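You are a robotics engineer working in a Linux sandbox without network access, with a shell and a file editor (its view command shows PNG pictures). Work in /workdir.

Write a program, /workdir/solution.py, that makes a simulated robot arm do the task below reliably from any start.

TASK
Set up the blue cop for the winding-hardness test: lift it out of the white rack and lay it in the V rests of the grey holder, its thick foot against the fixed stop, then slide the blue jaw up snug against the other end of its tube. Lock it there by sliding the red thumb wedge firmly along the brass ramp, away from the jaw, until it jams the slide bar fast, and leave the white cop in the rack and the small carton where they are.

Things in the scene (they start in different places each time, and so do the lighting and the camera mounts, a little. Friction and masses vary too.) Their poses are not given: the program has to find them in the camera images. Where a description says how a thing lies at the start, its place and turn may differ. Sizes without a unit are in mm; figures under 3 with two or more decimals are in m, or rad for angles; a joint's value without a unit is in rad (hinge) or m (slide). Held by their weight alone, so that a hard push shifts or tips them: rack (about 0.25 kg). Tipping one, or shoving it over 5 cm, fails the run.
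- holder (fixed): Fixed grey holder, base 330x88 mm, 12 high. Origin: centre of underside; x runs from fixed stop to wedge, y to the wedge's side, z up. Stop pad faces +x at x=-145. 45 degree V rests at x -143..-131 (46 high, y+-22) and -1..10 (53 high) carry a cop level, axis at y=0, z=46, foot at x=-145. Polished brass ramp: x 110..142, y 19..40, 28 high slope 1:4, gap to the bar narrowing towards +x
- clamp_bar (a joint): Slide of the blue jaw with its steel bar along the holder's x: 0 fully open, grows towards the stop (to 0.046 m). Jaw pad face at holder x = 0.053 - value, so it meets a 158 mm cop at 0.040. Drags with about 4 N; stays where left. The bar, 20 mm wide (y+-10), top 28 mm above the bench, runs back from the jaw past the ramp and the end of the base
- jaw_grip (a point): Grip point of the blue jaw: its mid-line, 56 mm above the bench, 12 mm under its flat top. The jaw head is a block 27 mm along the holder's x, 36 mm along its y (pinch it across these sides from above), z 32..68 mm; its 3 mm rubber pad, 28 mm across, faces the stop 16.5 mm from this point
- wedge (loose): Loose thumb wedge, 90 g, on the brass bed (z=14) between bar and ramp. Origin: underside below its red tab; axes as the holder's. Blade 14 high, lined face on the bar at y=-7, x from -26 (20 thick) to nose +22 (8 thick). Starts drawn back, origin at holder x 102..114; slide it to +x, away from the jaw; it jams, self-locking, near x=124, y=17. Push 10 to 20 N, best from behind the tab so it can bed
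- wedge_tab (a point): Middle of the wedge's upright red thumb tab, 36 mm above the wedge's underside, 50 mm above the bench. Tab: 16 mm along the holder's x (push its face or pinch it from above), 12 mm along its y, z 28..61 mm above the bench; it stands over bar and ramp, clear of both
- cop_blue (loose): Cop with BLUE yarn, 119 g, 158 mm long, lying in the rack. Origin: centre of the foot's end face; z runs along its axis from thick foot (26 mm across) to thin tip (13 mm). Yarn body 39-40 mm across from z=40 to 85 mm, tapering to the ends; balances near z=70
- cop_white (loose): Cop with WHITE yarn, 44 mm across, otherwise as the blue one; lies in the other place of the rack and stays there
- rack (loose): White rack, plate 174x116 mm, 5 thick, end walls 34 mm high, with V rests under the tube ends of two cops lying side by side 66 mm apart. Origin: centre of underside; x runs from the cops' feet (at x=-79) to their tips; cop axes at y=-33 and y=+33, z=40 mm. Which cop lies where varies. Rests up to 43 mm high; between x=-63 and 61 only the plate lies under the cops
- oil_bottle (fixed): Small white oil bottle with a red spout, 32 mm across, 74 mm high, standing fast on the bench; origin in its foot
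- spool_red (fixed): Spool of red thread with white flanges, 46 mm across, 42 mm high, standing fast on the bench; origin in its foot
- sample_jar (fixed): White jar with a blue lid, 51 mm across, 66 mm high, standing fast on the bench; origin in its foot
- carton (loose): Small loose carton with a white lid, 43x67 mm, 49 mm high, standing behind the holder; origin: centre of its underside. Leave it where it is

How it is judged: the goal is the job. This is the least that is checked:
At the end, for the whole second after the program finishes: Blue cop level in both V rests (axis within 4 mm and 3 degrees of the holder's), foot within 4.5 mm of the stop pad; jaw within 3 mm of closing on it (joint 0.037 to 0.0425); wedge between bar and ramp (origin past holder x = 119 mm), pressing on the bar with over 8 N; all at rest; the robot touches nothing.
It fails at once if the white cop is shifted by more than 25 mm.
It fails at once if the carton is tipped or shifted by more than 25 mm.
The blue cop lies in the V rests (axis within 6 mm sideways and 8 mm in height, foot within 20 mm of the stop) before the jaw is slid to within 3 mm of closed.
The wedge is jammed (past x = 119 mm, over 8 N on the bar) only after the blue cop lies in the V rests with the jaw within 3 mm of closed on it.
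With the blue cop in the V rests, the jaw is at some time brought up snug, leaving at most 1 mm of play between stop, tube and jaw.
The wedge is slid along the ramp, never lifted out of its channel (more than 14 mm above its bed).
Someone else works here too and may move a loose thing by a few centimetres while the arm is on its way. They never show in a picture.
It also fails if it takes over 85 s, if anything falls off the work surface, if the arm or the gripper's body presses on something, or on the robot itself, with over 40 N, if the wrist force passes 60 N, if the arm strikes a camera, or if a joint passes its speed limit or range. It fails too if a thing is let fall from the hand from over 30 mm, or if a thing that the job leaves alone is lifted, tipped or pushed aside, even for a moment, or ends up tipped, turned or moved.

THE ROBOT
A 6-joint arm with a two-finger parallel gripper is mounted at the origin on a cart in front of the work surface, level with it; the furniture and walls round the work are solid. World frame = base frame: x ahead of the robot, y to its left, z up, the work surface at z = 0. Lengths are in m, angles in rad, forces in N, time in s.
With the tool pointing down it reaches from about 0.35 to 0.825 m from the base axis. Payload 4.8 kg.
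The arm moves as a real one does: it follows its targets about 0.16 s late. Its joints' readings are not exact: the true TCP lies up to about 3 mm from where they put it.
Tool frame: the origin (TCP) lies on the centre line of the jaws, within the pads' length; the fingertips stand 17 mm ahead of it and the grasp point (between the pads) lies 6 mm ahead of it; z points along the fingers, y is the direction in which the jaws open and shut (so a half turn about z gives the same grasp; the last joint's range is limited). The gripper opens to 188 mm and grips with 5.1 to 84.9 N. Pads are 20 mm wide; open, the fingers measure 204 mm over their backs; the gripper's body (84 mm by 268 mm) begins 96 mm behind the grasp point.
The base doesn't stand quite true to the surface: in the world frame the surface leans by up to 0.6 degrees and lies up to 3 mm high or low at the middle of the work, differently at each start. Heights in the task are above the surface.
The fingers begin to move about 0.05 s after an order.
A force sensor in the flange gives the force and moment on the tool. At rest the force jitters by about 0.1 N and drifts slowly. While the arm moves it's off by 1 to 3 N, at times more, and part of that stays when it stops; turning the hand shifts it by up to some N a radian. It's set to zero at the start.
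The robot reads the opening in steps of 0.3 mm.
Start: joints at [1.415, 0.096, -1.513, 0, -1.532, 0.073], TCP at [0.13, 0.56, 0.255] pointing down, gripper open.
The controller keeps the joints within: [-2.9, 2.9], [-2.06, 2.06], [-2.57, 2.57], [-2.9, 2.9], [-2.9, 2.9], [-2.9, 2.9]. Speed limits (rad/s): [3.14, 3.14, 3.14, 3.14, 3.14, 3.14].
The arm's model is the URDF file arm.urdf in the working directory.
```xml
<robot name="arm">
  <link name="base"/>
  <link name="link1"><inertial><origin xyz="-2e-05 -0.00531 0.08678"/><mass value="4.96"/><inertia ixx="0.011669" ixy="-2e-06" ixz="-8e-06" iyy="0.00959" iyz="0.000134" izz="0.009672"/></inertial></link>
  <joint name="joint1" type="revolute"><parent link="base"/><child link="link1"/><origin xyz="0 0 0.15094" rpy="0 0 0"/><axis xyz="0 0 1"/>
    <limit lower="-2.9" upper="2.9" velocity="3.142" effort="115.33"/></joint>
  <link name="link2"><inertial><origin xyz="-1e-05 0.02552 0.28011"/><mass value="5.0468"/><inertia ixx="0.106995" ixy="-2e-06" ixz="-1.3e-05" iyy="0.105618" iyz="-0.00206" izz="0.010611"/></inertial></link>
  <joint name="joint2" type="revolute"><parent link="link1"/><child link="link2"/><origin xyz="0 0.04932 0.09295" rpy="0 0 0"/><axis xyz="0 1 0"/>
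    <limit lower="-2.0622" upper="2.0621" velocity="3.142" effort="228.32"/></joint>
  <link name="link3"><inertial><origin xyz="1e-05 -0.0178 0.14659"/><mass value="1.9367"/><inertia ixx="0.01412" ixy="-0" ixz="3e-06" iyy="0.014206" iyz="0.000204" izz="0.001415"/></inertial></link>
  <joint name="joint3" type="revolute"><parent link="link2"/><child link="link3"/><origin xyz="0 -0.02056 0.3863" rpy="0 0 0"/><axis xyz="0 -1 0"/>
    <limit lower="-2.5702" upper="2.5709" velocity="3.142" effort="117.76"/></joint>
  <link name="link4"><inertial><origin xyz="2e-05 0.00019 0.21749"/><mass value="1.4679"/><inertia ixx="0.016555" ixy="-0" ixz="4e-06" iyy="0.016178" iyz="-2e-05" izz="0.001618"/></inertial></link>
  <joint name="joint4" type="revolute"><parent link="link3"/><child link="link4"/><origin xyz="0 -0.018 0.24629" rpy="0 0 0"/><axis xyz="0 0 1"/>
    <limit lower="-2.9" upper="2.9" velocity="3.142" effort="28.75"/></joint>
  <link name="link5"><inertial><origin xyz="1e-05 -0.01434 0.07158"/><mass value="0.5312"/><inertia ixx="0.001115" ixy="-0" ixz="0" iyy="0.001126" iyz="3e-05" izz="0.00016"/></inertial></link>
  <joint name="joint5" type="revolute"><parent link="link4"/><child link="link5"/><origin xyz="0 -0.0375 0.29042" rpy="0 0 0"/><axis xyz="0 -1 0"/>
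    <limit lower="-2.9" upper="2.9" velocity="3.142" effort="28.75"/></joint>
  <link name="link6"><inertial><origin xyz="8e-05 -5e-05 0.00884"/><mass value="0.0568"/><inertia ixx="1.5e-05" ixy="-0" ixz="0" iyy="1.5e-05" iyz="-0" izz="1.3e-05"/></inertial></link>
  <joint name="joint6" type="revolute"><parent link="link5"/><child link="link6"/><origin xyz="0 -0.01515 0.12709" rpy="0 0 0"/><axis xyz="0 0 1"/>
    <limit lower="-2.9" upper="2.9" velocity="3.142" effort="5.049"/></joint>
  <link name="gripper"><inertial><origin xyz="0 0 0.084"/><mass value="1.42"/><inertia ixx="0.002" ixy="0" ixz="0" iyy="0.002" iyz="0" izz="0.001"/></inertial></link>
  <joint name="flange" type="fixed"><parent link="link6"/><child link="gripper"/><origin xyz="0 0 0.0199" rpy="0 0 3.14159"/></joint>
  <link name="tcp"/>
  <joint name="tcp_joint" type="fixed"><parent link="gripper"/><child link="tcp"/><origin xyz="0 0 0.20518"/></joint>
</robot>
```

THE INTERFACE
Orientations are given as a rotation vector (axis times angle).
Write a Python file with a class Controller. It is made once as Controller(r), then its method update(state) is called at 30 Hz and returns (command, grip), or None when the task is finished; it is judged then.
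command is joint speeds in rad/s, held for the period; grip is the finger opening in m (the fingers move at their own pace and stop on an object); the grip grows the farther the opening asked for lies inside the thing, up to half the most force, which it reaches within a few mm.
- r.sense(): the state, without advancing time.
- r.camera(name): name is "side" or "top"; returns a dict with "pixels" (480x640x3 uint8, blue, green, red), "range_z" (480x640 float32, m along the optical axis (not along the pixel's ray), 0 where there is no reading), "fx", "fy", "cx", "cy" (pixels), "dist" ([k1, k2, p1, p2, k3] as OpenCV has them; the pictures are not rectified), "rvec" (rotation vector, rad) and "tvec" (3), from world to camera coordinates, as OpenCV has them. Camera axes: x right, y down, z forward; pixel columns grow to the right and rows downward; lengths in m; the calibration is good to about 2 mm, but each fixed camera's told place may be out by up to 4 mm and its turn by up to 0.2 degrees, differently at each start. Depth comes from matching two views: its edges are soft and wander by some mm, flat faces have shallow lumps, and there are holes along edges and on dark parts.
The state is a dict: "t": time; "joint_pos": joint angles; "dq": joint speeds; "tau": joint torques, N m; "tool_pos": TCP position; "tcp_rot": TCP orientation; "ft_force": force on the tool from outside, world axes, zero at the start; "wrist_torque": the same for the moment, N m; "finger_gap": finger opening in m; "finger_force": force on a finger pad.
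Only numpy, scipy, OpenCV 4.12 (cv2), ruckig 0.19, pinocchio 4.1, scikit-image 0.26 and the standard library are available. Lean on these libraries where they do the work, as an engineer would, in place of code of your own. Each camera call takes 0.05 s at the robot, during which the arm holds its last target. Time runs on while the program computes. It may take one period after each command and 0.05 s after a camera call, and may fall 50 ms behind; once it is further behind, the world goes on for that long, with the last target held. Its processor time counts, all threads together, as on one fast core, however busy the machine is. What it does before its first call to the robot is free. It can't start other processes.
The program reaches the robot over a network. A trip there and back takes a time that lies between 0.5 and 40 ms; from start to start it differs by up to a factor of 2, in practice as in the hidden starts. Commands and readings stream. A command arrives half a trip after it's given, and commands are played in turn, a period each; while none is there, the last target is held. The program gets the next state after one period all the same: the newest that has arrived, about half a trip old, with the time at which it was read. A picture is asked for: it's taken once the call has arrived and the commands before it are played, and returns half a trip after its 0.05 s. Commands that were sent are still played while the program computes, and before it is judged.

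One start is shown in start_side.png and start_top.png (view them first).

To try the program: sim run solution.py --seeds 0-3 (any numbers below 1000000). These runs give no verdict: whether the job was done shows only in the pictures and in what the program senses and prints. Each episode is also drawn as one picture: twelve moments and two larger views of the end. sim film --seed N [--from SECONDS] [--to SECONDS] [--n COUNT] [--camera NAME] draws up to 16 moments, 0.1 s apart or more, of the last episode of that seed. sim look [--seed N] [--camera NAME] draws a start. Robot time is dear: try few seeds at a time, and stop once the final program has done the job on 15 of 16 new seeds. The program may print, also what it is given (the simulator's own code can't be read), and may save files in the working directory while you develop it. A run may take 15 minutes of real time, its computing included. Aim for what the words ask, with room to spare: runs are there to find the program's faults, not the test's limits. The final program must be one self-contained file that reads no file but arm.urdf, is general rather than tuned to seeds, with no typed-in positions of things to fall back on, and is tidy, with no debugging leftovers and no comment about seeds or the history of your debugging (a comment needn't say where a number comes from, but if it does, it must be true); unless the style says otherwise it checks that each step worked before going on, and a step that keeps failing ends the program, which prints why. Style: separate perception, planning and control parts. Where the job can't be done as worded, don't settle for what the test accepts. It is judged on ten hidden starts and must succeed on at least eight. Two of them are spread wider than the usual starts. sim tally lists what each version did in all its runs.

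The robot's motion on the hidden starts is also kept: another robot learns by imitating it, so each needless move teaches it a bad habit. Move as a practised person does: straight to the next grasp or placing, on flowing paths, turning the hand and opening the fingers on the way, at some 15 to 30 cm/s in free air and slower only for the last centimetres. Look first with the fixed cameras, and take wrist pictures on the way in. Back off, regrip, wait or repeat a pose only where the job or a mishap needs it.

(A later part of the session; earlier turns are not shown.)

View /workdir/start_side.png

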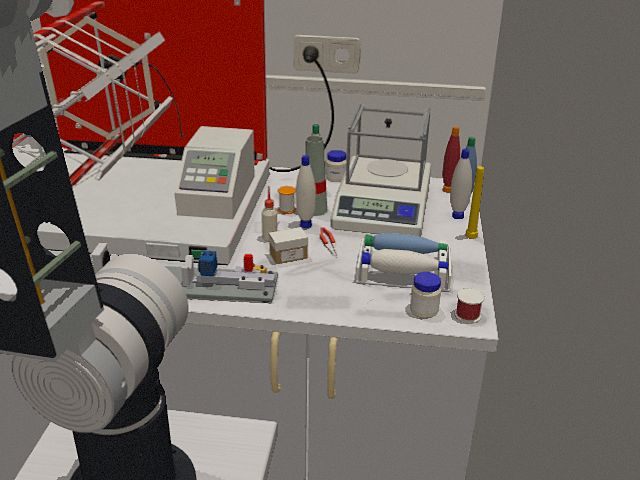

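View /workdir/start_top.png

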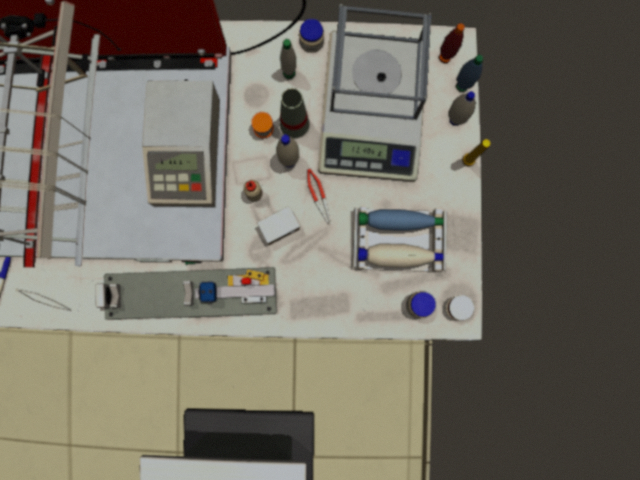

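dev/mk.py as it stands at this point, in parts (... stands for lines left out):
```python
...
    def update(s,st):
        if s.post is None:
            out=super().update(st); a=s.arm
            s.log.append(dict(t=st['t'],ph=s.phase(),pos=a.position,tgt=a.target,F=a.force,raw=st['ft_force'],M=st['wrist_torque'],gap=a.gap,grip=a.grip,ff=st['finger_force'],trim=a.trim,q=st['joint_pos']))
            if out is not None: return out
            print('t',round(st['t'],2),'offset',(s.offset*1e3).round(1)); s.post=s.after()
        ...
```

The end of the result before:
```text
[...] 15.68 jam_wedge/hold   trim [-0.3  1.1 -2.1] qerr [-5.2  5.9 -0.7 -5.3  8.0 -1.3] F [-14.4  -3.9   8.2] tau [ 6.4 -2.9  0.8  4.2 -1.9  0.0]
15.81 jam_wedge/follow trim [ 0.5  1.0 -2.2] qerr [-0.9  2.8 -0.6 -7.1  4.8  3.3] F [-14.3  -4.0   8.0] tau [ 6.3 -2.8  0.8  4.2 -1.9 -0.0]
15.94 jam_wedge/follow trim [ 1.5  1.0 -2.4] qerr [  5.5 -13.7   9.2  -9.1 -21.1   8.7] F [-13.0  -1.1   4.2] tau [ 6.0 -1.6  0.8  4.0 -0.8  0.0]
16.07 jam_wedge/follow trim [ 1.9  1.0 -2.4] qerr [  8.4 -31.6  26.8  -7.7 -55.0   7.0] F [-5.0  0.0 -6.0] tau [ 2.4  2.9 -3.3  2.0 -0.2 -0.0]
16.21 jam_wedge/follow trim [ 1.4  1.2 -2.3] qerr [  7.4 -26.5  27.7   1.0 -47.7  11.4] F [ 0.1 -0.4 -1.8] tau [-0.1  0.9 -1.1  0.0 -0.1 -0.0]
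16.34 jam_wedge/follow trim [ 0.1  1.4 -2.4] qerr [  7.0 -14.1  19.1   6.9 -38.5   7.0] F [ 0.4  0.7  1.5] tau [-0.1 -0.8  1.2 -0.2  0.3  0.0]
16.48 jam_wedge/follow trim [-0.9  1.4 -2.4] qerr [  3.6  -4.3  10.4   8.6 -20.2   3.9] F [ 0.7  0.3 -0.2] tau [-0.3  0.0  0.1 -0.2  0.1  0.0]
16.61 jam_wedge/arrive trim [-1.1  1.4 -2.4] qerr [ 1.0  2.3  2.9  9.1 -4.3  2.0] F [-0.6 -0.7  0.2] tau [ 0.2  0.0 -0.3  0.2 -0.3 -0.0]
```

```bash
cd /workdir; cat > dev/ev.py <<'E'
import sys,os; sys.path.insert(0,'/workdir'); os.chdir('/workdir')
import pickle,numpy as np,cv2, solution as S
np.set_printoptions(suppress=True,linewidth=200,precision=1,floatmode='fixed',sign=' ')
ims=[]
for n in range(int(sys.argv[1]),int(sys.argv[-1])+1):
    d=pickle.load(open('data/r%03d.pkl'%n,'rb')); tops=[p for p in d['pics'] if p[0]=='top']; log=d['log']
    v0=S.View(tops[0][2]); B=S.Bench(v0,v0.cloud(4)); H=S.find_holder(v0,B); c0=S.find_cop(v0,B)
    v=S.View(tops[-1][2]); bl,gr,rd=B.tints(v)
    L=lambda bs:[H.local(p)[:2]*1e3 for p,a in bs if abs(H.local(p)[1])<.03 and abs(H.local(p)[0])<.17]
    print(n,'t %.1f'%log[-1]['t'],'off',d['offset']*1e3,'cop moved',(d['cop']['origin']-c0.origin)[:2]*1e3,'jaw0 %.1f tab0 %.1f'%(69.5-H.jaw_x*1e3,H.tab_x*1e3),'| END jaw',*L(S.find_blobs(v,B,bl,.2,S.JAW_MID_Z,(120,520))),'tab',*L(S.find_blobs(v,B,rd,.45,S.TAB_MID_Z,(20,160))),'ends',*L(S.find_blobs(v,B,gr,.14,.048,(8,250))))
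    X,Y=np.meshgrid(np.arange(-.18,.19,.0004),np.arange(.05,-.05,-.0004)); uv=v.project(H.world(np.dstack([X,Y,X*0+.05]))).astype('f4')
    im=cv2.remap(v.pixels,uv[...,0],uv[...,1],cv2.INTER_CUBIC)
    for x in(-.145,.013,.043,.116,.132): im[::5,int(round((x+.18)/.0004))]=(0,255,255)
    ims.append(im)
if len(ims)%2: ims.append(ims[0]*0)
cv2.imwrite('pics/a.png',np.vstack([np.hstack(ims[i:i+2]) for i in range(0,len(ims),2)]))
E
python dev/ev.py 0
```

View /workdir/pics/a.png

```text
0 t 16.6 off [-2.0 -0.1 -1.2] cop moved [-0.0 -0.3] jaw0 21.9 tab0 110.5 | END jaw [-67.8   0.4] [ 27.4   0.0] tab [ 125.3   16.8] ends [-140.9   -0.4] [ 2.9  0.0]
```

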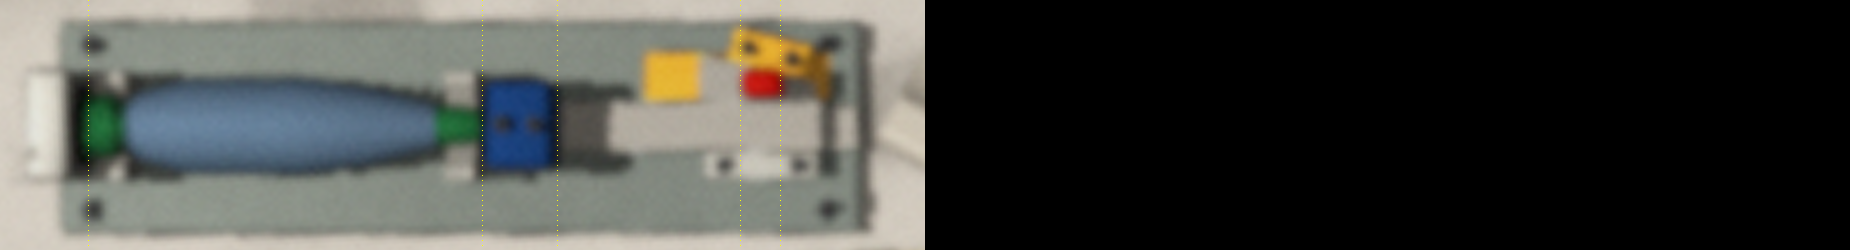

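```bash
cd /workdir; python - <<'E'
s=open('solution.py').read()
s=s.replace("JAW_WIDTH = 0.036\n","").replace("JAW_MID_Z = 0.050\n","JAW_SEEN_Z = 0.062  # seen from above, its blue is mostly its top\n").replace("JAW_MID_Z, (120","JAW_SEEN_Z, (120").replace("(jaw, JAW_MID_Z), (tab, TAB_MID_Z)","(jaw, JAW_SEEN_Z), (tab, TAB_SEEN_Z)").replace("TAB_MID_Z = 0.048","TAB_SEEN_Z = 0.054").replace("TAB_MID_Z, (20","TAB_SEEN_Z, (20")
s=s.replace("COP_THICKNESS = 0.0395","COP_THICKNESS = 0.039")
a=s.index("class Planner:")
s=s[:a]+'''class Planner:
    """Chooses hand poses and paths, keeping the gripper's body and the wrist clear of tall things."""
    CLEARANCE, LEAST_CLEARANCE = 0.035, 0.008
    TRAVEL_HEIGHT = 0.115  # above the rack; a carried cop then passes over everything small
    PUSH_Z = 0.050  # of the grasp point; the fingertips then clear bar, ramp and screws
    JAW_PUSH_Y = -0.006  # a little off the middle, to pass the tab when the jaw stands wide open

    def __init__(self, kinematics, cloud):
        self.kinematics = kinematics
        tall = cloud[(cloud[:, 2] > 0.09) & (cloud[:, 2] < 0.7) & (np.hypot(*cloud[:, :2].T) > 0.3)]
        _, first, count = np.unique(np.round(tall / 0.012).astype(int) @ (1, 1 << 10, 1 << 20),
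                                    return_index=True, return_counts=True)
        self.obstacles = tall[first[count > 1]]

    def clearance(self, path, q):
        """Least distance to an obstacle along a path; negative if a joint would near its limit."""
        least = np.inf
        for pose in path.at(np.linspace(0, path.arc[-1], 3 + int(path.arc[-1] / 0.03))):
            q = self.kinematics.solve(pose, q)
            if np.any(np.abs(q) > Kinematics.JOINT_LIMITS - 0.08):
                return -1.0
            tool = self.kinematics.tool(q)
            near = self.obstacles[np.abs(self.obstacles[:, :2] - pose[:2]).max(axis=1) < 0.2]
            if len(near):
                outside = np.abs((near - tool.translation) @ tool.rotation - BODY_CENTRE) - BODY_HALF
                centres, radii = self.kinematics.wrist_balls(q)
                least = min(least, np.linalg.norm(np.maximum(outside, 0), axis=1).min(),
                            (cdist(near, centres) - radii).min())
        return least

    def choose(self, options, q, where):
        """The best of some (cost, path) options, cheapest first; a cost is the clearance it must gain."""
        best, best_worth = None, -np.inf
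        for cost, path in options:
            if self.CLEARANCE - cost <= best_worth:
                break
            clearance = min(self.clearance(path, q), self.CLEARANCE)
            if clearance >= self.LEAST_CLEARANCE and clearance - cost > best_worth:
                best, best_worth = path, clearance - cost
        if best is None:
            raise StepFailed(f"there is no clear way {where}")
        return best

    @staticmethod
    def grasp(cop, yaw_near):
        """The pose that grasps the cop, taking the half turn that is nearer a given yaw."""
        return np.r_[cop.origin, yaw_near + wrap(2 * (cop.heading - yaw_near)) / 2, 0]

    def descent(self, grasp):
        return [raised(grasp, self.TRAVEL_HEIGHT), raised(grasp, 0.012), grasp]

    def reach(self, start, q, cop):
        """From rest to the grasp on the cop, bowing towards the robot as far as tall things ask."""
        def options():
            nearest = self.grasp(cop, start[3])
            other = self.grasp(cop, nearest[3] - np.pi * np.sign(nearest[3] - start[3]))
            for (cost, grasp), bow in product(((0, nearest), (0.02, other)), (0, 0.02, 0.04, 0.06)):
                descent = self.descent(grasp)
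                middle, late = (start + descent[0]) / 2, (start + 5 * descent[0]) / 6
                middle[:2] *= 1 - bow / np.linalg.norm(middle[:2])
                late[3] = grasp[3]
                yield cost + bow / 10, Path([start, middle, late, *descent])
        return self.choose(options(), q, "to the cop")

    def redirect(self, pose, velocity, grasp):
        """From a pose under way to a corrected grasp."""
        over, *rest = self.descent(grasp)
        lead = pose + velocity * 0.15
        over[2] = np.clip(lead[2], grasp[2] + 0.075, over[2])
        return Path([pose, lead, over, *rest])

    def stand_back(self, start, holder):
        """Up out of the rack and towards the holder, to let the top camera see the rack."""
        up = np.r_[start[:2], RACK_AXIS_Z + self.TRAVEL_HEIGHT + 0.02, start[3:]]
        way = holder.origin[:2] - start[:2]
        return Path([start, (3 * start + up) / 4, up, up + np.r_[0.22 * way / np.linalg.norm(way), 0, 0, 0]])

    def carry(self, start, q, cop, holder):
        """From the rack to just over the V rests, leaning the hand back if the wrist needs room."""
        play = holder.jaw_x - JAW_SNUG_X
        above_seat = holder.world([STOP_X + min(play / 2, 0.004) + COP_BALANCE, 0, SEAT_Z + 0.006])
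        yaw = start[3] + wrap(holder.heading - cop.heading)
        backwards = -np.sign(above_seat @ hand_rotation(yaw, 0)[:, 1])

        def options():
            for tilt in np.radians([0, 4, 8, 12]):
                end = np.r_[above_seat, yaw, backwards * tilt]
                up, over = raised(start, self.TRAVEL_HEIGHT), raised(end, 0.056)
                glide = raised(over, 0.03) + np.r_[0.11 * holder.axes[:, 0], 0, 0]
                yield tilt / 15, Path([start, raised(start, 0.01), up, (2 * up + glide) / 3, glide,
                                       (glide + 3 * over) / 4, over, raised(end, 0.012), end])
        return self.choose(options(), q, "to the holder")

    def jaw_touch(self, holder, jaw_x):
        """Where the grasp point is when the closed fingers touch the back of the jaw head."""
        return holder.world([jaw_x + JAW_HALF_LENGTH + PAD_HALF_WIDTH, self.JAW_PUSH_Y, self.PUSH_Z])

    def tab_touch(self, holder, tab_x):
        """Where the grasp point is when the closed fingers touch the back of the wedge's tab."""
        return holder.world([tab_x - TAB_HALF_LENGTH - PAD_HALF_WIDTH, WEDGE_Y, self.PUSH_Z])

    def to_jaw(self, start, q, holder):
        """Up off the cop, over the jaw head, and down and round to the back of it."""
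        along = np.r_[holder.axes[:, 0], 0, 0]
        touch = np.r_[self.jaw_touch(holder, holder.jaw_x), start[3], 0]
        up = start - np.r_[0.058 * hand_rotation(*start[3:])[:, 2], 0, 0]
        behind = touch + 0.010 * along
        path = Path([start, (3 * start + up) / 4, up, raised(behind, 0.058), behind, touch + 0.002 * along])
        return self.choose([(0, path)], q, "to the jaw")

    def to_tab(self, start, holder):
        """Back off the jaw head and across to the back of the wedge's tab."""
        along = np.r_[holder.axes[:, 0], 0, 0]
        off = np.r_[self.jaw_touch(holder, JAW_SNUG_X + 0.010), start[3:]]
        touch = np.r_[self.tab_touch(holder, holder.tab_x), start[3:]]
        return Path([start, off, touch - 0.013 * along, touch - 0.002 * along])

    @staticmethod
    def withdraw(start, holder):
        """Straight back until the tab is let go of, then up."""
        along = np.r_[holder.axes[:, 0], 0, 0]
        return Path([start, start - 0.008 * along, start - 0.019 * along, raised(start - 0.019 * along, 0.06)])


# ---------------------------------------------------------------------------------------- control

class Arm:
    """Turns hand poses into joint speeds. Its motions are generators that yield once a period."""
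    LAG = 0.2
    MAX_JOINT_SPEED = 2.5
    BUMP = 15.0

    def __init__(self, kinematics, state):
        self.kinematics = kinematics
        self.q = np.array(state["joint_pos"])
        self.sent = self.q.copy()
        self.trim = np.zeros(6)
        self.target = kinematics.pose(self.q)
        self.velocity = np.zeros(5)
        self.grip = state["finger_gap"]
        self.history = deque([(state["t"], self.q)], maxlen=20)
        self.forces = deque(maxlen=6)
        self.zero = np.zeros(3)
        self.read(state)

    def read(self, state):
        self.state = state
        self.position = self.kinematics.pose(np.asarray(state["joint_pos"]))[:3]
        self.gap = state["finger_gap"]
        self.forces.append(np.asarray(state["ft_force"]))

    @property
    def force(self):
        return self.forces[-1] - self.zero

    def tare(self):
        self.zero = np.mean(self.forces, axis=0)

    def holds(self, width):
        return self.state["finger_force"] > 4 and abs(self.gap - width) < 0.003

    def step(self, pose):
        """Joint speeds that take the target to a pose in one period."""
        self.velocity, self.target = (pose - self.target) / DT, pose
        self.q = self.kinematics.solve(pose, self.q)
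        self.history.append((self.state["t"], self.q))
        goal = np.clip(self.q + self.trim, 0.02 - Kinematics.JOINT_LIMITS, Kinematics.JOINT_LIMITS - 0.02)
        speeds = np.clip((goal - self.sent) / DT, -self.MAX_JOINT_SPEED, self.MAX_JOINT_SPEED)
        self.sent = self.sent + speeds * DT
        return speeds

    def learn_trim(self):
        """Take out the standing error of each joint's servo while that joint moves slowly."""
        times, angles = map(np.array, zip(*self.history))
        due = np.array([np.interp(self.state["t"] - self.LAG, times, joint) for joint in angles.T])
        slow = np.exp(-(np.ptp(angles[-10:], axis=0) / 0.025) ** 2)
        self.trim = np.clip(self.trim + 0.06 * slow * (due - self.state["joint_pos"]), -0.012, 0.012)

    def follow(self, poses, until=lambda: False, guarded=True):
        """Follow poses through free air; returns those that were left when `until` came true."""
        for i, pose in enumerate(poses):
            if until():
                return poses[i:]
            if guarded and np.linalg.norm(self.force) - np.linalg.norm(self.forces[0] - self.zero) > self.BUMP:
                raise StepFailed("the hand bumped into something")
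            if i * DT > 2 * self.LAG:
                self.learn_trim()
            yield self.step(pose)
        return poses[:0]

    def hold(self, seconds, until=lambda: False):
        for _ in range(round(seconds / DT)):
            if until():
                return
            yield self.step(self.target)

    def arrive(self, within):
        yield from self.hold(0.5, lambda: np.linalg.norm(self.position - self.target[:3]) < within)

    def ease_off(self, direction):
        """Take back the target's lead over the hand along a direction, and with it the pressure."""
        lead = max((self.target[:3] - self.position) @ direction, 0)
        for _ in range(2):
            yield self.step(self.target - np.r_[lead / 2 * direction, 0, 0])

    def pinch(self, width):
        """Close gently on a thing; returns whether something of about its width is held."""
        for _ in range(25):
            self.grip = max(self.grip - 0.08 * DT, width - 0.004)
            yield self.step(self.target)
            if self.holds(width):
                self.grip = width - 0.004
                return True
        return False

    def press(self, direction, force, contact, cruise, steer=lambda: 0.0):
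        """Move along a direction until it is resisted with a force; returns how far past `contact`.

        The hand slows to a creep before the point where contact is expected, and gives up 10 mm
        beyond it. `steer` gives a velocity to add across the direction.
        """
        creep = 0.012
        speed = max(self.velocity[:3] @ direction, 0)
        while -self.force @ direction < force and (self.position - contact) @ direction < 0.010:
            left = (contact - self.target[:3]) @ direction
            if left < -0.025:
                raise StepFailed("the arm does not follow its target")
            speed = min(speed + 0.4 * DT, cruise, np.sqrt(creep ** 2 + 2 * 0.2 * max(left - 0.001, 0)))
            yield self.step(self.target + np.r_[speed * direction + steer(), 0, 0] * DT)
        return (self.position - contact) @ direction

    def give(self, direction, force):
        """A velocity along a direction that brings the contact force along it towards a value."""
        return direction * np.clip(0.0005 * (self.force @ direction - force), -0.004, 0.004)


class Controller:
    """Runs the steps of the job in turn and checks each one."""
    CRUISE, PUSH_SPEED = 0.28, 0.06
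    OPENING = 0.055  # midway between brushing the blue cop and brushing its neighbour
    TRIES = 3

    def __init__(self, robot):
        cv2.setNumThreads(1)
        self.robot = robot
        self.kinematics = Kinematics()
        self.arm = self.planner = None
        self.bench = self.side_bench = self.holder = self.cop = self.first_sightings = None
        self.offset = np.zeros(3)  # from the top camera's coordinates to the arm's
        self.job = self.run()

    def update(self, state):
        if self.arm is None:
            self.arm = Arm(self.kinematics, state)
        else:
            self.arm.read(state)
        try:
            return next(self.job), float(self.arm.grip)
        except StopIteration:
            print("Done: the cop is clamped and the wedge jammed.")
        except StepFailed as failure:
            print(f"Stopped: {failure}.")
        return None

    def run(self):
        self.survey()
        yield from self.pick_cop()
        holder = self.holder.shifted(self.offset)
        yield from self.lay_cop(holder)
        yield from self.close_jaw(holder)
        yield from self.jam_wedge(holder)

    def survey(self):
        """Find everything in the fixed cameras before moving."""
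        for tries_left in reversed(range(self.TRIES)):
            top, side = View(self.robot.camera("top")), View(self.robot.camera("side"))
            cloud = top.cloud(2)
            try:
                self.bench, self.side_bench = Bench(top, cloud[::2]), Bench(side, side.cloud(4))
                self.holder = find_holder(top, self.bench)
                self.cop = find_cop(top, self.bench)
                if self.cop is None:
                    raise StepFailed("the blue cop is not in view")
                break
            except StepFailed:
                if not tries_left:
                    raise
        self.first_sightings = self.cop, find_cop(side, self.side_bench)
        self.offset[2] = -self.bench.height((self.holder.origin + self.cop.origin) / 2)
        self.planner = Planner(self.kinematics, cloud + self.offset)

    def look_from_above(self):
        """Find the cop again, and the gripper to tie the camera to the arm."""
        before = self.arm.state
        view = View(self.robot.camera("top"))
        after = self.robot.sense()
        share = 1 - 0.05 / max(after["t"] - before["t"], 0.05)  # the picture is taken as its 0.05 s begin
        tool = self.kinematics.tool(before["joint_pos"] + share * (after["joint_pos"] - before["joint_pos"]))
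        aside = find_hand(view, pin.SE3(tool.rotation, tool.translation - self.offset))
        if aside is not None:
            self.offset = self.offset - aside
        self.cop = find_cop(view, self.bench) or self.cop

    def cop_moved(self):
        """Check in the side camera, which the hand does not block, that the cop still lies as thought."""
        top_then, side_then = self.first_sightings
        side_now = find_cop(View(self.robot.camera("side")), self.side_bench)
        if side_then is None or side_now is None:
            return False
        cop = Frame(top_then.origin + side_now.origin - side_then.origin,
                    top_then.heading + wrap(2 * (side_now.heading - side_then.heading)) / 2)
        if np.linalg.norm(cop.origin - self.cop.origin) < 0.007 and abs(wrap(cop.heading - self.cop.heading)) < 0.1:
            return False
        self.cop = cop
        return True

    def redirect(self, yaw):
        """Poses that carry on from the present motion to the cop as last seen."""
        arm = self.arm
        grasp = self.planner.grasp(self.cop.shifted(self.offset), yaw)
        speed = np.linalg.norm(arm.velocity * Path.METRIC)
        return self.planner.redirect(arm.target, arm.velocity, grasp).timed(self.CRUISE, speed)

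    def pick_cop(self):
        arm = self.arm
        poses = self.planner.reach(arm.target, arm.q, self.cop.shifted(self.offset)).timed(self.CRUISE)
        arm.grip = self.OPENING
        yield from arm.follow(poses, lambda: np.linalg.norm(arm.position[:2] - self.cop.origin[:2]) < 0.24)
        for tries_left in reversed(range(self.TRIES)):
            try:
                yield from self.close_in(poses[-1, 3])
                return
            except StepFailed as failure:
                if not tries_left:
                    raise
                print(f"Trying again: {failure}.")
            arm.grip = self.OPENING
            yield from arm.ease_off(-UP)
            yield from arm.follow(self.planner.stand_back(arm.target, self.holder).timed(self.CRUISE), guarded=False)
            yield from arm.arrive(0.005)

    def close_in(self, yaw):
        """The last of the way to the cop, looking twice on the move in case it has been shifted."""
        arm = self.arm
        self.look_from_above()
        poses = yield from arm.follow(self.redirect(yaw), lambda: arm.target[2] < RACK_AXIS_Z + 0.08)
        if self.cop_moved():
            poses = self.redirect(yaw)
        yield from arm.follow(poses)
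        yield from arm.arrive(0.008)
        if not (yield from arm.pinch(COP_THICKNESS)):
            raise StepFailed("the cop is not between the fingers")

    def lay_cop(self, holder):
        arm, along = self.arm, holder.axes[:, 0]
        seated = holder.world([STOP_X + COP_BALANCE, 0, SEAT_Z])
        yield from arm.follow(self.planner.carry(arm.target, arm.q, self.cop, holder).timed(self.CRUISE, 0, 0.012))
        if not arm.holds(COP_THICKNESS):
            raise StepFailed("the cop slipped out of the fingers")
        arm.tare()
        if abs((yield from arm.press(-UP, 2.5, seated, 0.012))) > 0.009:
            raise StepFailed("the cop did not settle in the V rests")
        yield from arm.ease_off(-UP)
        if abs((yield from arm.press(-along, 4.5, seated, 0.012, lambda: arm.give(UP, 1.5)))) > 0.009:
            raise StepFailed("the cop's foot did not meet the stop")
        yield from arm.ease_off(-along)
        yield from arm.hold(0.1)
        arm.grip = self.OPENING
        yield from arm.hold(0.5, lambda: arm.gap > COP_THICKNESS + 0.002)

    def push_home(self, direction, home, forces, tolerance, what):
        """Push a slide to its end, harder if it stops short of where that should be."""
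        self.arm.tare()
        for force in forces:
            past = yield from self.arm.press(direction, force, home, self.PUSH_SPEED)
            if past > 0.009:
                raise StepFailed(f"{what} met no resistance")
            if past > -tolerance:
                return
        raise StepFailed(f"{what} is stuck {-1000 * past:.0f} mm short")

    def close_jaw(self, holder):
        arm = self.arm
        poses = self.planner.to_jaw(arm.target, arm.q, holder).timed(self.CRUISE, 0, 0.03)
        clear_of_cop = arm.position[2] + 0.036
        poses = yield from arm.follow(poses, lambda: arm.position[2] > clear_of_cop)
        arm.grip = 0.0
        yield from arm.follow(poses)
        yield from self.push_home(-holder.axes[:, 0], self.planner.jaw_touch(holder, JAW_SNUG_X),
                                  (9.0, 13.0, 17.0), 0.004, "the jaw")

    def jam_wedge(self, holder):
        arm, along = self.arm, holder.axes[:, 0]
        home = self.planner.tab_touch(holder, WEDGE_JAM_X)
        yield from arm.follow(self.planner.to_tab(arm.target, holder).timed(0.12, 0, self.PUSH_SPEED))
        yield from self.push_home(along, home, (13.0, 16.0), 0.004, "the wedge")
        yield from arm.hold(0.2)
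        yield from arm.follow(self.planner.withdraw(arm.target, holder).timed(0.2))
        yield from arm.arrive(0.003)
'''
s=s.replace("from scipy.optimize import least_squares\n","from scipy.optimize import least_squares\nfrom scipy.spatial.distance import cdist\n")
open('solution.py','w').write(s)
s=open('dev/mk.py').read()
s=s.replace("trim=a.trim,","trim=a.trim,tau=st['tau'],")
open('dev/mk.py','w').write(s)
E
sed -i 's/S.JAW_MID_Z/.065/; s/S.TAB_MID_Z/S.TAB_SEEN_Z/' dev/ev.py
sed -i 's/P.clearance(\(p[23]*\).poses\[::4\],q)/P.clearance(\1,q)/g' dev/t1.py; (cd dev; python t1.py | sed 's/array//g' | cut -d' ' -f1,18- | head -24)
python dev/mk.py; sim run dev/run.py --seeds 0-1;  python dev/ev.py 1 2; python dev/plot.py 1 8.2 20 2
```

```text
0 -85 [ 0.  -0.1] side (([-11.4,   2.2]), 0) clr [39.8 36.3 36.3] tilt 0 q6 -2.10 ms [22 30  7 17 11]
1 -93 [-0.1  0.1] side (([-1.3,  5.8]), 0) clr [50.4 48.2 48.2] tilt 0 q6 -1.91 ms [19 26  7 16  8]
2 -82 [-0.  0.] side (([ 3.4, -7.7]), 0) clr [164.4  54.4  54.4] tilt 0 q6 -2.20 ms [23 39  8 13  7]
3 cop -81 [0. 0.] side (([1.2, 2.8]), 0) clr [140.4  43.7  43.7] tilt 0 q6 -2.21 ms [18 26  7 12  7]
4 [ 0. -0.] side (([ 5.2, -0.9]), 0) clr [69.5 40.  40. ] tilt -4 q6 -2.04 ms [19 25  5 18 19]
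5 [-0. -0.] side (([0.8, 0.6]), 0) clr [61.1 37.9 37.9] tilt 0 q6 -2.09 ms [18 27  7 18 10]
6 -86 [ 0.  -0.1] side (([-5.7,  2. ]), 0) clr [65.6 42.6 42.6] tilt 0 q6 -2.04 ms [19 25  7 16  8]
7 -81 [0. 0.] side (([-1.2,  2.7]), -1) clr [84.5 48.8 48.8] tilt 0 q6 -2.23 ms [18 25  7 16  9]
8 [-0.  0.] side (([-0.4, -3.3]), 1) clr [63.4 47.3 47.3] tilt 0 q6 -1.70 ms [19 26  7 16  9]
9 1.9 3.7 cop -93 [-0.  -0.1] side (([-6.5,  4. ]), 0) clr [65.6 42.3 42.3] tilt 0 q6 -1.90 ms [19 26  7 26 15]
10 [ 0. -0.] side (([2.3, 6.9]), -1) clr [67.3 38.6 38.6] tilt 0 q6 -1.55 ms [21 27  7 17  9]
11 cop -82 [-0. -0.] side (([10.3,  4.7]), 0) clr [99.4 50.9 50.9] tilt 0 q6 -2.21 ms [18 25  7 15  8]
12 -80 [ 0.1 -0.1] side (([0.1, 2.6]), 1) clr [53.8 48.7 48.7] tilt 0 q6 -2.18 ms [17 26  7 17 10]
13 cop -87 [ 0.1 -0. ] side (([ 5.5, -3.5]), 1) clr [57.4 39.3 39.3] tilt 0 q6 -2.04 ms [19 25  7 16  8]
14 -121 [-0.   0.1] side (([-5.8,  1.1]), -1) clr [44.6 42.1 42.1] tilt 0 q6 -1.51 ms [22 39  9 26 17]
15 [-0.1 -0. ] side (([-2. , -2.3]), 1) clr [39.7 39.7 43.7] tilt 0 q6 -2.30 ms [17 23  7 27  8]
16 -96 [ 0. -0.] side (([3.2, 2.5]), 1) clr [82.8 46.1 46.1] tilt 0 q6 -1.90 ms [19 26  7 16  9]
17 [ 0.1 -0. ] side (([-6. , -2.5]), 0) clr [46.5 46.5 67.6] tilt 0 q6 -1.94 ms [18 26  7 17  8]
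18 -52 [ 0.1 -0.1] side (([-15.2,  -2. ]), 0) clr [43.1 37.  37. ] tilt 0 q6 -2.56 ms [18 27  8 16  8]
19 cop -88 [ 0. -0.] side (([-0.8, -2.2]), 0) clr [82.  48.2 48.2] tilt 0 q6 -2.07 ms [18 26  7 17 10]
20 -92 [ 0. -0.] side (([-2. ,  4.7]), 0) clr [58.4 45.2 45.2] tilt 0 q6 -1.96 ms [24 39  9 27 14]
21 -4.7 cop -61 [0.1 0. ] side (([-7.6, -5. ]), 0) clr [32.6 32.6 46. ] tilt 0 q6 -2.35 ms [19 27  7 27  8]
22 -81 [ 0. -0.] side (([8. , 0.9]), 0) clr [96.8 52.7 52.7] tilt 0 q6 -2.21 ms [17 26  7 16 12]
23 [ 0.2 -0.2] side (([-4.2,  3.2]), 2) clr [65.1 36.3 36.3] tilt 0 q6 -1.88 ms [18 26  7 16  9]
seed 0: ran (19.32 s)
  peaks (forces smoothed over 0.04 s; joint_speed as a share of its limit): {'wrist_N': 20.01, 'joint_speed': 0.26}
  printed:
    Done: the cop is clamped and the wedge jammed.
    t 15.98 offset [-2.   1.8 -5.6]
    saved 2
seed 1: ran (19.22 s, 0.07 s of it while the program computed)
  peaks (forces smoothed over 0.04 s; joint_speed as a share of its limit): {'wrist_N': 17.31, 'joint_speed': 0.32}
  printed:
    Done: the cop is clamped and the wedge jammed.
    t 16.04 offset [ 3.9 -5.4  0. ]
    saved 1
seed 0 drawn, picture: /workdir/pics/film_30_0.png
seed 1 drawn, picture: /workdir/pics/film_30_1.png
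2 run
1 t 16.0 off [ 3.9 -5.4  0.0] cop moved [ 0.0 -0.0] jaw0 10.3 tab0 107.6 | END jaw [ 30.6   0.1] [-69.9   2.3] tab [ 125.7   17.0] ends [ 3.8  0.6] [-140.2    0.7]
2 t 16.0 off [-2.0  1.8 -5.6] cop moved [ 0.0  0.0] jaw0 26.6 tab0 113.9 | END jaw [-65.1   1.5] [ 31.1   0.1] tab [ 125.5   16.9] ends [-140.9   -0.2] [ 2.9  0.2]
0.059189913120852936 0.10763621832697143
8.24 lay_cop/press      [-72.0   0.0  47.2] [-71.0  -0.9  47.7] F [-0.7  0.0  0.1] gap 38.3 35.0 ff 42.4
8.31 lay_cop/ease_off   [-72.0   0.0  47.0] [-71.0  -0.7  47.1] F [-0.5 -0.4  3.7] gap 38.3 35.0 ff 42.5
8.38 lay_cop/press      [-72.4   0.0  47.2] [-71.0  -0.7  47.0] F [-0.5 -0.5  7.2] gap 38.3 35.0 ff 42.5
8.44 lay_cop/press      [-73.2  -0.0  47.5] [-71.0  -0.7  47.0] F [-0.9 -0.5  8.6] gap 38.3 35.0 ff 42.5
8.51 lay_cop/press      [-74.0  -0.0  47.7] [-71.1  -0.6  46.9] F [-0.2 -0.3  9.0] gap 38.3 35.0 ff 42.5
8.57 lay_cop/press      [-74.8  -0.0  48.0] [-71.1  -0.7  46.9] F [ 0.7 -0.1  8.4] gap 38.3 35.0 ff 42.5
8.64 lay_cop/press      [-75.6  -0.0  48.2] [-71.5  -0.7  46.8] F [ 0.4 -0.2  8.0] gap 38.3 35.0 ff 42.5
8.71 lay_cop/press      [-76.4  -0.0  48.4] [-72.0  -0.7  46.7] F [ 0.7  0.0  7.1] gap 38.3 35.0 ff 42.5
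8.78 lay_cop/press      [-77.2  -0.0  48.5] [-72.6  -0.6  46.5] F [ 0.7  0.2  4.7] gap 38.3 35.0 ff 42.4
8.84 lay_cop/press      [-78.0  -0.0  48.6] [-72.8  -0.6  46.4] F [ 0.7 -0.0  6.5] gap 38.3 35.0 ff 42.4
8.91 lay_cop/press      [-78.8  -0.0  48.8] [-72.8  -0.6  46.4] F [ 0.7 -0.2  7.3] gap 38.3 35.0 ff 42.4
8.97 lay_cop/press      [-79.6  -0.0  49.0] [-72.8  -0.6  46.4] F [ 0.4 -0.4  8.0] gap 38.3 35.0 ff 42.4
9.04 lay_cop/press      [-80.4  -0.0  49.2] [-72.9  -0.6  46.4] F [ 2.1  0.3  7.8] gap 38.3 35.0 ff 42.4
9.11 lay_cop/press      [-81.2  -0.0  49.4] [-73.6  -0.6  46.4] F [ 2.3  0.4  8.0] gap 38.3 35.0 ff 42.4
9.18 lay_cop/press      [-82.0  -0.0  49.7] [-74.4  -0.6  46.4] F [ 2.2  0.9  8.4] gap 38.3 35.0 ff 42.4
9.24 lay_cop/press      [-82.8  -0.0  49.9] [-75.1  -0.6  46.3] F [ 1.8  0.9  8.5] gap 38.3 35.0 ff 42.4
9.31 lay_cop/press      [-83.6  -0.0  50.1] [-76.0  -0.6  46.3] F [ 1.0  0.6  8.0] gap 38.3 35.0 ff 42.4
9.38 lay_cop/press      [-84.4  -0.0  50.3] [-76.3  -0.6  46.3] F [ 2.5  0.5  7.9] gap 38.3 35.0 ff 42.4
9.44 lay_cop/press      [-85.2  -0.0  50.5] [-76.3  -0.6  46.3] F [ 2.5  0.6  6.0] gap 38.3 35.0 ff 42.4
9.51 lay_cop/press      [-86.0  -0.0  50.6] [-76.3  -0.6  46.3] F [ 3.0  0.9  4.4] gap 38.3 35.0 ff 42.4
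9.57 lay_cop/ease_off   [-81.4  -0.0  50.7] [-76.4  -0.8  46.5] F [ 6.6  2.1  3.7] gap 38.3 35.0 ff 42.4
9.64 lay_cop/hold       [-76.4  -0.0  50.7] [-76.5  -1.0  46.8] F [ 9.1  2.6  2.5] gap 38.3 35.0 ff 42.4
9.71 lay_cop/hold       [-76.4  -0.0  50.7] [-76.4  -0.9  46.7] F [ 4.2  1.5  2.4] gap 38.3 35.0 ff 42.4
9.78 lay_cop/hold       [-76.4  -0.0  50.7] [-76.3  -0.7  46.5] F [ 2.8  0.3  2.9] gap 38.3 55.0 ff 42.4
9.84 close_jaw/follow   [-76.4  -0.0  51.4] [-77.2  -1.4  46.1] F [ 0.1  0.2  1.6] gap 42.3 55.0 ff 0.0
9.91 close_jaw/follow   [-76.4  -0.0  53.7] [-77.7  -2.9  46.1] F [-0.1 -0.6  1.1] gap 51.5 55.0 ff 0.0
9.97 close_jaw/follow   [-76.4  -0.0  58.9] [-77.6  -3.5  46.0] F [-0.1 -0.4 -0.8] gap 54.1 55.0 ff 0.0
10.04 close_jaw/follow   [-76.4  -0.0  66.8] [-77.1  -3.7  47.4] F [ 0.5  1.0  0.4] gap 54.7 55.0 ff 0.0
10.11 close_jaw/follow   [-76.4  -0.0  75.9] [-76.6  -3.9  50.9] F [ 0.2  0.0  0.5] gap 54.9 55.0 ff 0.0
10.18 close_jaw/follow   [-76.4  -0.0  83.6] [-76.4  -3.3  57.2] F [-0.5  0.8  0.6] gap 54.9 55.0 ff 0.0
10.24 close_jaw/follow   [-76.1  -0.0  89.7] [-76.3  -2.3  65.3] F [ 0.1  0.2  1.6] gap 54.9 55.0 ff 0.0
10.31 close_jaw/follow   [-72.9  -0.1  94.9] [-76.3  -1.5  73.5] F [ 0.7  1.6  1.2] gap 54.9 55.0 ff 0.0
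10.38 close_jaw/follow   [-66.1  -0.4  99.4] [-75.9  -1.1  80.9] F [ 0.1  0.8  1.4] gap 54.9 55.0 ff 0.0
10.44 close_jaw/follow   [-55.9  -0.7 103.0] [-75.0  -1.2  87.1] F [-0.2  0.4  2.2] gap 54.9 0.0 ff 0.0
10.51 close_jaw/follow   [-42.7  -1.2 105.6] [-71.6  -1.2  92.4] F [ 0.1  1.3  0.5] gap 51.2 0.0 ff 0.0
10.57 close_jaw/follow   [-26.7  -1.8 107.3] [-64.0  -0.9  96.8] F [-1.9  0.3  0.1] gap 38.3 0.0 ff 0.0
10.64 close_jaw/follow   [ -8.5  -2.4 108.2] [-53.2  -0.8 100.3] F [ 0.1  0.2  0.5] gap 22.8 0.0 ff 0.0
10.71 close_jaw/follow   [  9.9  -3.1 108.3] [-39.8  -0.7 103.3] F [ 0.0  0.0  2.5] gap 7.8 0.0 ff 0.0
10.78 close_jaw/follow   [ 26.8  -3.7 107.9] [-24.1  -0.3 105.8] F [-2.2 -1.0  1.7] gap 1.9 0.0 ff 0.0
10.84 close_jaw/follow   [ 42.2  -4.2 106.7] [ -7.0  -0.1 107.4] F [-1.5 -0.9  2.1] gap 0.5 0.0 ff 0.0
10.91 close_jaw/follow   [ 55.9  -4.7 104.8] [ 10.1  -0.3 108.0] F [-0.7  0.3  1.9] gap 0.5 0.0 ff 0.0
10.97 close_jaw/follow   [ 67.9  -5.1 102.0] [ 26.5  -1.1 107.9] F [ 0.3  0.9  2.0] gap 0.5 0.0 ff 0.0
11.04 close_jaw/follow   [78.0 -5.5 98.2] [ 42.2  -2.3 108.0] F [ 0.8 -1.2  2.2] gap 0.5 0.0 ff 0.0
11.11 close_jaw/follow   [85.8 -5.8 93.2] [ 56.9  -4.0 107.0] F [ 0.6 -0.5  1.8] gap 0.5 0.0 ff 0.0
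11.18 close_jaw/follow   [90.8 -5.9 87.1] [ 70.5  -5.6 104.7] F [ 3.2 -0.8  2.0] gap 0.5 0.0 ff 0.0
11.24 close_jaw/follow   [92.7 -6.0 80.1] [ 79.8  -6.7 101.1] F [-0.9 -0.3  1.9] gap 0.5 0.0 ff 0.0
11.31 close_jaw/follow   [92.5 -6.0 71.5] [86.9 -6.8 95.2] F [-0.5  0.1  2.2] gap 0.5 0.0 ff 0.0
11.38 close_jaw/follow   [91.9 -6.0 63.4] [91.0 -7.3 87.6] F [ 0.6  0.7  2.0] gap 0.5 0.0 ff 0.0
11.44 close_jaw/follow   [90.6 -6.0 56.9] [92.6 -7.8 78.9] F [ 1.7 -0.3  0.5] gap 0.5 0.0 ff 0.0
11.51 close_jaw/follow   [88.6 -6.0 52.3] [92.7 -8.3 70.1] F [ 0.8  0.8 -0.3] gap 0.5 0.0 ff 0.0
11.57 close_jaw/follow   [85.9 -6.0 50.2] [92.7 -8.7 62.2] F [ 0.5 -0.1  0.2] gap 0.5 0.0 ff 0.0
11.64 close_jaw/push_home/press [83.0 -6.0 50.0] [91.7 -9.0 55.9] F [ 0.4 -0.0  0.3] gap 0.5 0.0 ff 0.0
11.71 close_jaw/push_home/press [79.0 -6.0 50.0] [89.7 -9.1 51.7] F [ 0.5 -0.1 -0.4] gap 0.5 0.0 ff 0.0
11.78 close_jaw/push_home/press [75.0 -6.0 50.0] [86.9 -9.0 49.5] F [-0.4 -0.0 -0.1] gap 0.5 0.0 ff 0.0
11.84 close_jaw/push_home/press [71.0 -6.0 50.0] [83.4 -8.6 48.5] F [ 0.6 -0.0  1.8] gap 0.5 0.0 ff 0.0
11.91 close_jaw/push_home/press [67.0 -6.0 50.0] [80.3 -8.7 47.7] F [ 2.9 -0.2  1.8] gap 0.5 0.0 ff 0.9
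11.97 close_jaw/push_home/press [63.0 -6.0 50.0] [78.7 -8.6 47.6] F [ 6.4 -1.1  5.9] gap 0.5 0.0 ff 2.3
12.04 close_jaw/push_home/press [59.2 -6.0 50.0] [74.4 -8.6 46.8] F [ 4.0  0.7  4.1] gap 0.5 0.0 ff 2.2
12.11 close_jaw/push_home/press [56.3 -6.0 50.0] [70.2 -8.6 46.8] F [ 4.0  0.1  2.9] gap 0.5 0.0 ff 2.3
12.18 close_jaw/push_home/press [54.4 -6.0 50.0] [65.4 -8.6 46.7] F [ 3.3 -0.2  3.1] gap 0.5 0.0 ff 2.3
12.24 close_jaw/push_home/press [53.4 -6.0 50.0] [61.2 -8.6 46.8] F [ 3.0 -0.0  3.0] gap 0.5 0.0 ff 2.2
12.31 close_jaw/push_home/press [52.6 -6.0 50.0] [57.9 -8.6 46.7] F [ 3.5  0.6  1.9] gap 0.5 0.0 ff 2.1
12.38 close_jaw/push_home/press [51.8 -6.0 50.0] [55.7 -8.6 46.7] F [ 3.9 -0.1  0.6] gap 0.5 0.0 ff 2.1
12.44 close_jaw/push_home/press [51.0 -6.0 50.0] [54.2 -8.6 46.7] F [ 3.9  0.1  0.8] gap 0.5 0.0 ff 2.1
12.51 close_jaw/push_home/press [50.2 -6.0 50.0] [53.0 -8.6 46.8] F [ 3.1 -0.1  0.5] gap 0.5 0.0 ff 2.1
12.57 close_jaw/push_home/press [49.4 -6.0 50.0] [52.1 -8.6 46.8] F [ 3.1  0.2 -0.5] gap 0.5 0.0 ff 2.0
12.64 close_jaw/push_home/press [48.6 -6.0 50.0] [51.2 -8.6 46.8] F [ 2.9  0.1 -1.5] gap 0.5 0.0 ff 2.2
12.71 close_jaw/push_home/press [47.8 -6.0 50.0] [51.0 -8.6 46.8] F [ 6.7 -0.0 -2.1] gap 0.5 0.0 ff 3.9
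12.78 jam_wedge/follow   [47.8 -6.0 50.0] [50.8 -8.6 46.8] F [ 9.6 -0.3 -2.6] gap 0.5 0.0 ff 5.3
12.84 jam_wedge/follow   [50.6 -5.9 50.0] [50.8 -8.6 46.8] F [11.1 -0.0 -3.0] gap 0.5 0.0 ff 6.1
12.91 jam_wedge/follow   [56.2 -4.9 50.0] [50.8 -8.6 46.8] F [11.1 -0.2 -3.0] gap 0.5 0.0 ff 6.0
12.97 jam_wedge/follow   [63.4 -1.6 50.0] [50.8 -8.6 46.8] F [ 9.6  0.2 -2.7] gap 0.5 0.0 ff 5.4
13.04 jam_wedge/follow   [ 69.0   4.3  50.0] [50.9 -8.6 46.7] F [ 2.0 -0.0  0.4] gap 0.5 0.0 ff 1.6
13.11 jam_wedge/follow   [ 73.9  10.9  50.0] [52.4 -7.9 46.5] F [-1.3 -0.3  0.1] gap 0.5 0.0 ff 0.0
13.18 jam_wedge/follow   [ 79.8  15.3  50.0] [55.7 -3.4 47.0] F [-2.3 -1.1  1.7] gap 0.5 0.0 ff 0.0
13.24 jam_wedge/follow   [ 85.4  16.9  50.0] [ 60.9   2.3  47.4] F [-1.6  1.6  0.7] gap 0.5 0.0 ff 0.0
13.31 jam_wedge/push_home/press [ 89.6  17.0  50.0] [ 68.5   7.9  47.4] F [ 0.4  0.8 -0.8] gap 0.5 0.0 ff 0.0
13.38 jam_wedge/push_home/press [ 93.6  17.0  50.0] [ 75.9  13.5  47.4] F [ 0.5  0.2 -0.3] gap 0.5 0.0 ff 0.0
13.44 jam_wedge/push_home/press [ 97.6  17.0  50.0] [ 82.7  15.8  47.5] F [ 1.7 -0.8 -0.8] gap 0.5 0.0 ff 0.0
13.51 jam_wedge/push_home/press [ 101.1   17.0   50.0] [ 88.3  16.3  47.4] F [ 0.0 -0.4  0.8] gap 0.5 0.0 ff 0.0
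13.57 jam_wedge/push_home/press [ 103.6   17.0   50.0] [ 93.3  16.1  47.4] F [ 1.8 -0.7 -0.6] gap 0.5 0.0 ff 0.1
13.64 jam_wedge/push_home/press [ 105.1   17.0   50.0] [ 97.5  15.8  47.4] F [ 1.2  0.2 -1.2] gap 0.5 0.0 ff 0.1
13.71 jam_wedge/push_home/press [ 105.9   17.0   50.0] [ 100.9   15.5   47.5] F [ 0.8 -0.3 -1.0] gap 0.5 0.0 ff 0.1
13.78 jam_wedge/push_home/press [ 106.7   17.0   50.0] [ 103.3   15.3   47.5] F [ 1.2  0.6 -1.1] gap 0.5 0.0 ff 0.1
13.84 jam_wedge/push_home/press [ 107.5   17.0   50.0] [ 104.7   15.1   47.5] F [-1.4  0.2 -0.9] gap 0.5 0.0 ff 1.1
13.91 jam_wedge/push_home/press [ 108.3   17.0   50.0] [ 104.8   15.1   47.5] F [-1.7  0.1  0.2] gap 0.5 0.0 ff 1.8
13.97 jam_wedge/push_home/press [ 109.1   17.0   50.0] [ 105.1   15.0   47.6] F [-5.4  0.7  0.7] gap 0.5 0.0 ff 3.1
14.04 jam_wedge/push_home/press [ 109.9   17.0   50.0] [ 105.4   14.9   47.7] F [-7.2  0.9  1.4] gap 0.5 0.0 ff 4.2
14.11 jam_wedge/push_home/press [ 110.7   17.0   50.0] [ 105.5   14.9   47.8] F [-8.7  1.1  1.7] gap 0.5 0.0 ff 4.9
14.18 jam_wedge/push_home/press [ 111.5   17.0   50.0] [ 105.7   14.9   47.9] F [-10.1   1.4   2.2] gap 0.5 0.0 ff 5.5
14.24 jam_wedge/push_home/press [ 112.3   17.0   50.0] [ 105.8   14.8   47.9] F [-11.4   1.6   2.5] gap 0.5 0.0 ff 6.1
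14.31 jam_wedge/push_home/press [ 113.1   17.0   50.0] [ 106.0   14.8   47.9] F [-12.4   1.6   2.7] gap 0.5 0.0 ff 6.7
14.38 jam_wedge/hold     [ 113.5   17.0   50.0] [ 106.1   14.8   48.0] F [-13.6   1.4   3.1] gap 0.5 0.0 ff 7.3
14.44 jam_wedge/hold     [ 113.5   17.0   50.0] [ 106.2   14.8   48.0] F [-14.8   1.4   2.7] gap 0.5 0.0 ff 7.8
14.51 jam_wedge/hold     [ 113.5   17.0   50.0] [ 106.3   14.8   48.1] F [-15.6   1.8   3.0] gap 0.5 0.0 ff 8.2
14.57 jam_wedge/follow   [ 113.1   17.0   50.0] [ 106.3   14.7   48.1] F [-15.9   1.8   3.2] gap 0.5 0.0 ff 8.4
14.64 jam_wedge/follow   [ 110.4   17.0   50.0] [ 106.3   14.7   48.1] F [-16.0   1.8   3.2] gap 0.5 0.0 ff 8.4
14.71 jam_wedge/follow   [ 105.4   17.0   50.0] [ 106.3   14.8   48.1] F [-15.9   1.9   3.1] gap 0.5 0.0 ff 8.4
14.78 jam_wedge/follow   [ 101.4   17.0   50.0] [ 106.3   14.8   48.1] F [-14.3   1.8   2.4] gap 0.5 0.0 ff 7.8
14.84 jam_wedge/follow   [ 99.0  17.0  50.6] [ 106.1   14.9   48.1] F [-5.1  0.6  0.8] gap 0.5 0.0 ff 3.0
14.91 jam_wedge/follow   [ 97.4  17.0  54.4] [ 105.8   14.9   48.1] F [ 0.4 -0.5 -0.7] gap 0.5 0.0 ff 0.2
14.97 jam_wedge/follow   [ 96.3  17.0  61.2] [ 104.4   14.9   48.0] F [ 1.8 -0.0 -1.0] gap 0.5 0.0 ff 0.0
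15.04 jam_wedge/follow   [ 95.4  17.0  70.8] [ 102.0   14.5   49.7] F [ 1.3 -0.5 -1.6] gap 0.5 0.0 ff 0.0
15.11 jam_wedge/follow   [ 94.9  17.0  81.2] [ 100.1   14.0   53.3] F [ 2.8 -0.5 -0.4] gap 0.5 0.0 ff 0.0
15.18 jam_wedge/follow   [ 94.7  17.0  90.0] [ 98.2  12.7  58.7] F [ 1.5 -0.2 -3.1] gap 0.5 0.0 ff 0.0
15.24 jam_wedge/follow   [ 94.6  17.0  97.2] [ 96.7  11.4  67.8] F [ 1.2 -0.2 -1.6] gap 0.5 0.0 ff 0.0
15.31 jam_wedge/follow   [  94.5   17.0  102.8] [ 95.8  11.7  77.5] F [ 0.9 -0.9 -1.9] gap 0.5 0.0 ff 0.0
15.38 jam_wedge/follow   [  94.5   17.0  106.8] [ 95.3  13.2  86.4] F [ 2.6  0.9 -0.6] gap 0.5 0.0 ff 0.0
15.44 jam_wedge/follow   [  94.5   17.0  109.2] [ 94.9  14.0  93.7] F [ 1.8  0.1  0.6] gap 0.5 0.0 ff 0.0
15.51 jam_wedge/follow   [  94.5   17.0  110.0] [ 94.6  14.4  99.3] F [ 1.0  0.1 -0.5] gap 0.5 0.0 ff 0.0
15.57 jam_wedge/arrive/hold [  94.5   17.0  110.0] [  94.5   14.7  103.2] F [ 1.4 -1.0 -0.7] gap 0.5 0.0 ff 0.0
15.64 jam_wedge/arrive/hold [  94.5   17.0  110.0] [  94.4   15.0  105.6] F [ 1.8 -1.0 -0.9] gap 0.5 0.0 ff 0.0
15.71 jam_wedge/arrive/hold [  94.5   17.0  110.0] [  94.0   15.1  106.7] F [ 1.2 -0.9 -0.8] gap 0.5 0.0 ff 0.0
15.78 jam_wedge/arrive/hold [  94.5   17.0  110.0] [  93.9   15.1  107.2] F [ 1.0 -0.6 -1.3] gap 0.5 0.0 ff 0.0
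15.84 jam_wedge/arrive/hold [  94.5   17.0  110.0] [  93.7   15.1  107.4] F [ 1.3 -0.9 -1.1] gap 0.5 0.0 ff 0.0
15.91 jam_wedge/arrive/hold [  94.5   17.0  110.0] [  93.7   15.2  107.6] F [ 0.8 -1.0 -1.1] gap 0.5 0.0 ff 0.0
15.97 jam_wedge/arrive/hold [  94.5   17.0  110.0] [  93.6   15.3  107.6] F [ 1.2 -1.0 -1.0] gap 0.5 0.0 ff 0.0
16.04                    [  94.5   17.0  110.0] [  93.6   15.3  107.7] F [ 1.3 -1.3 -1.1] gap 0.5 0.0 ff 0.0
```

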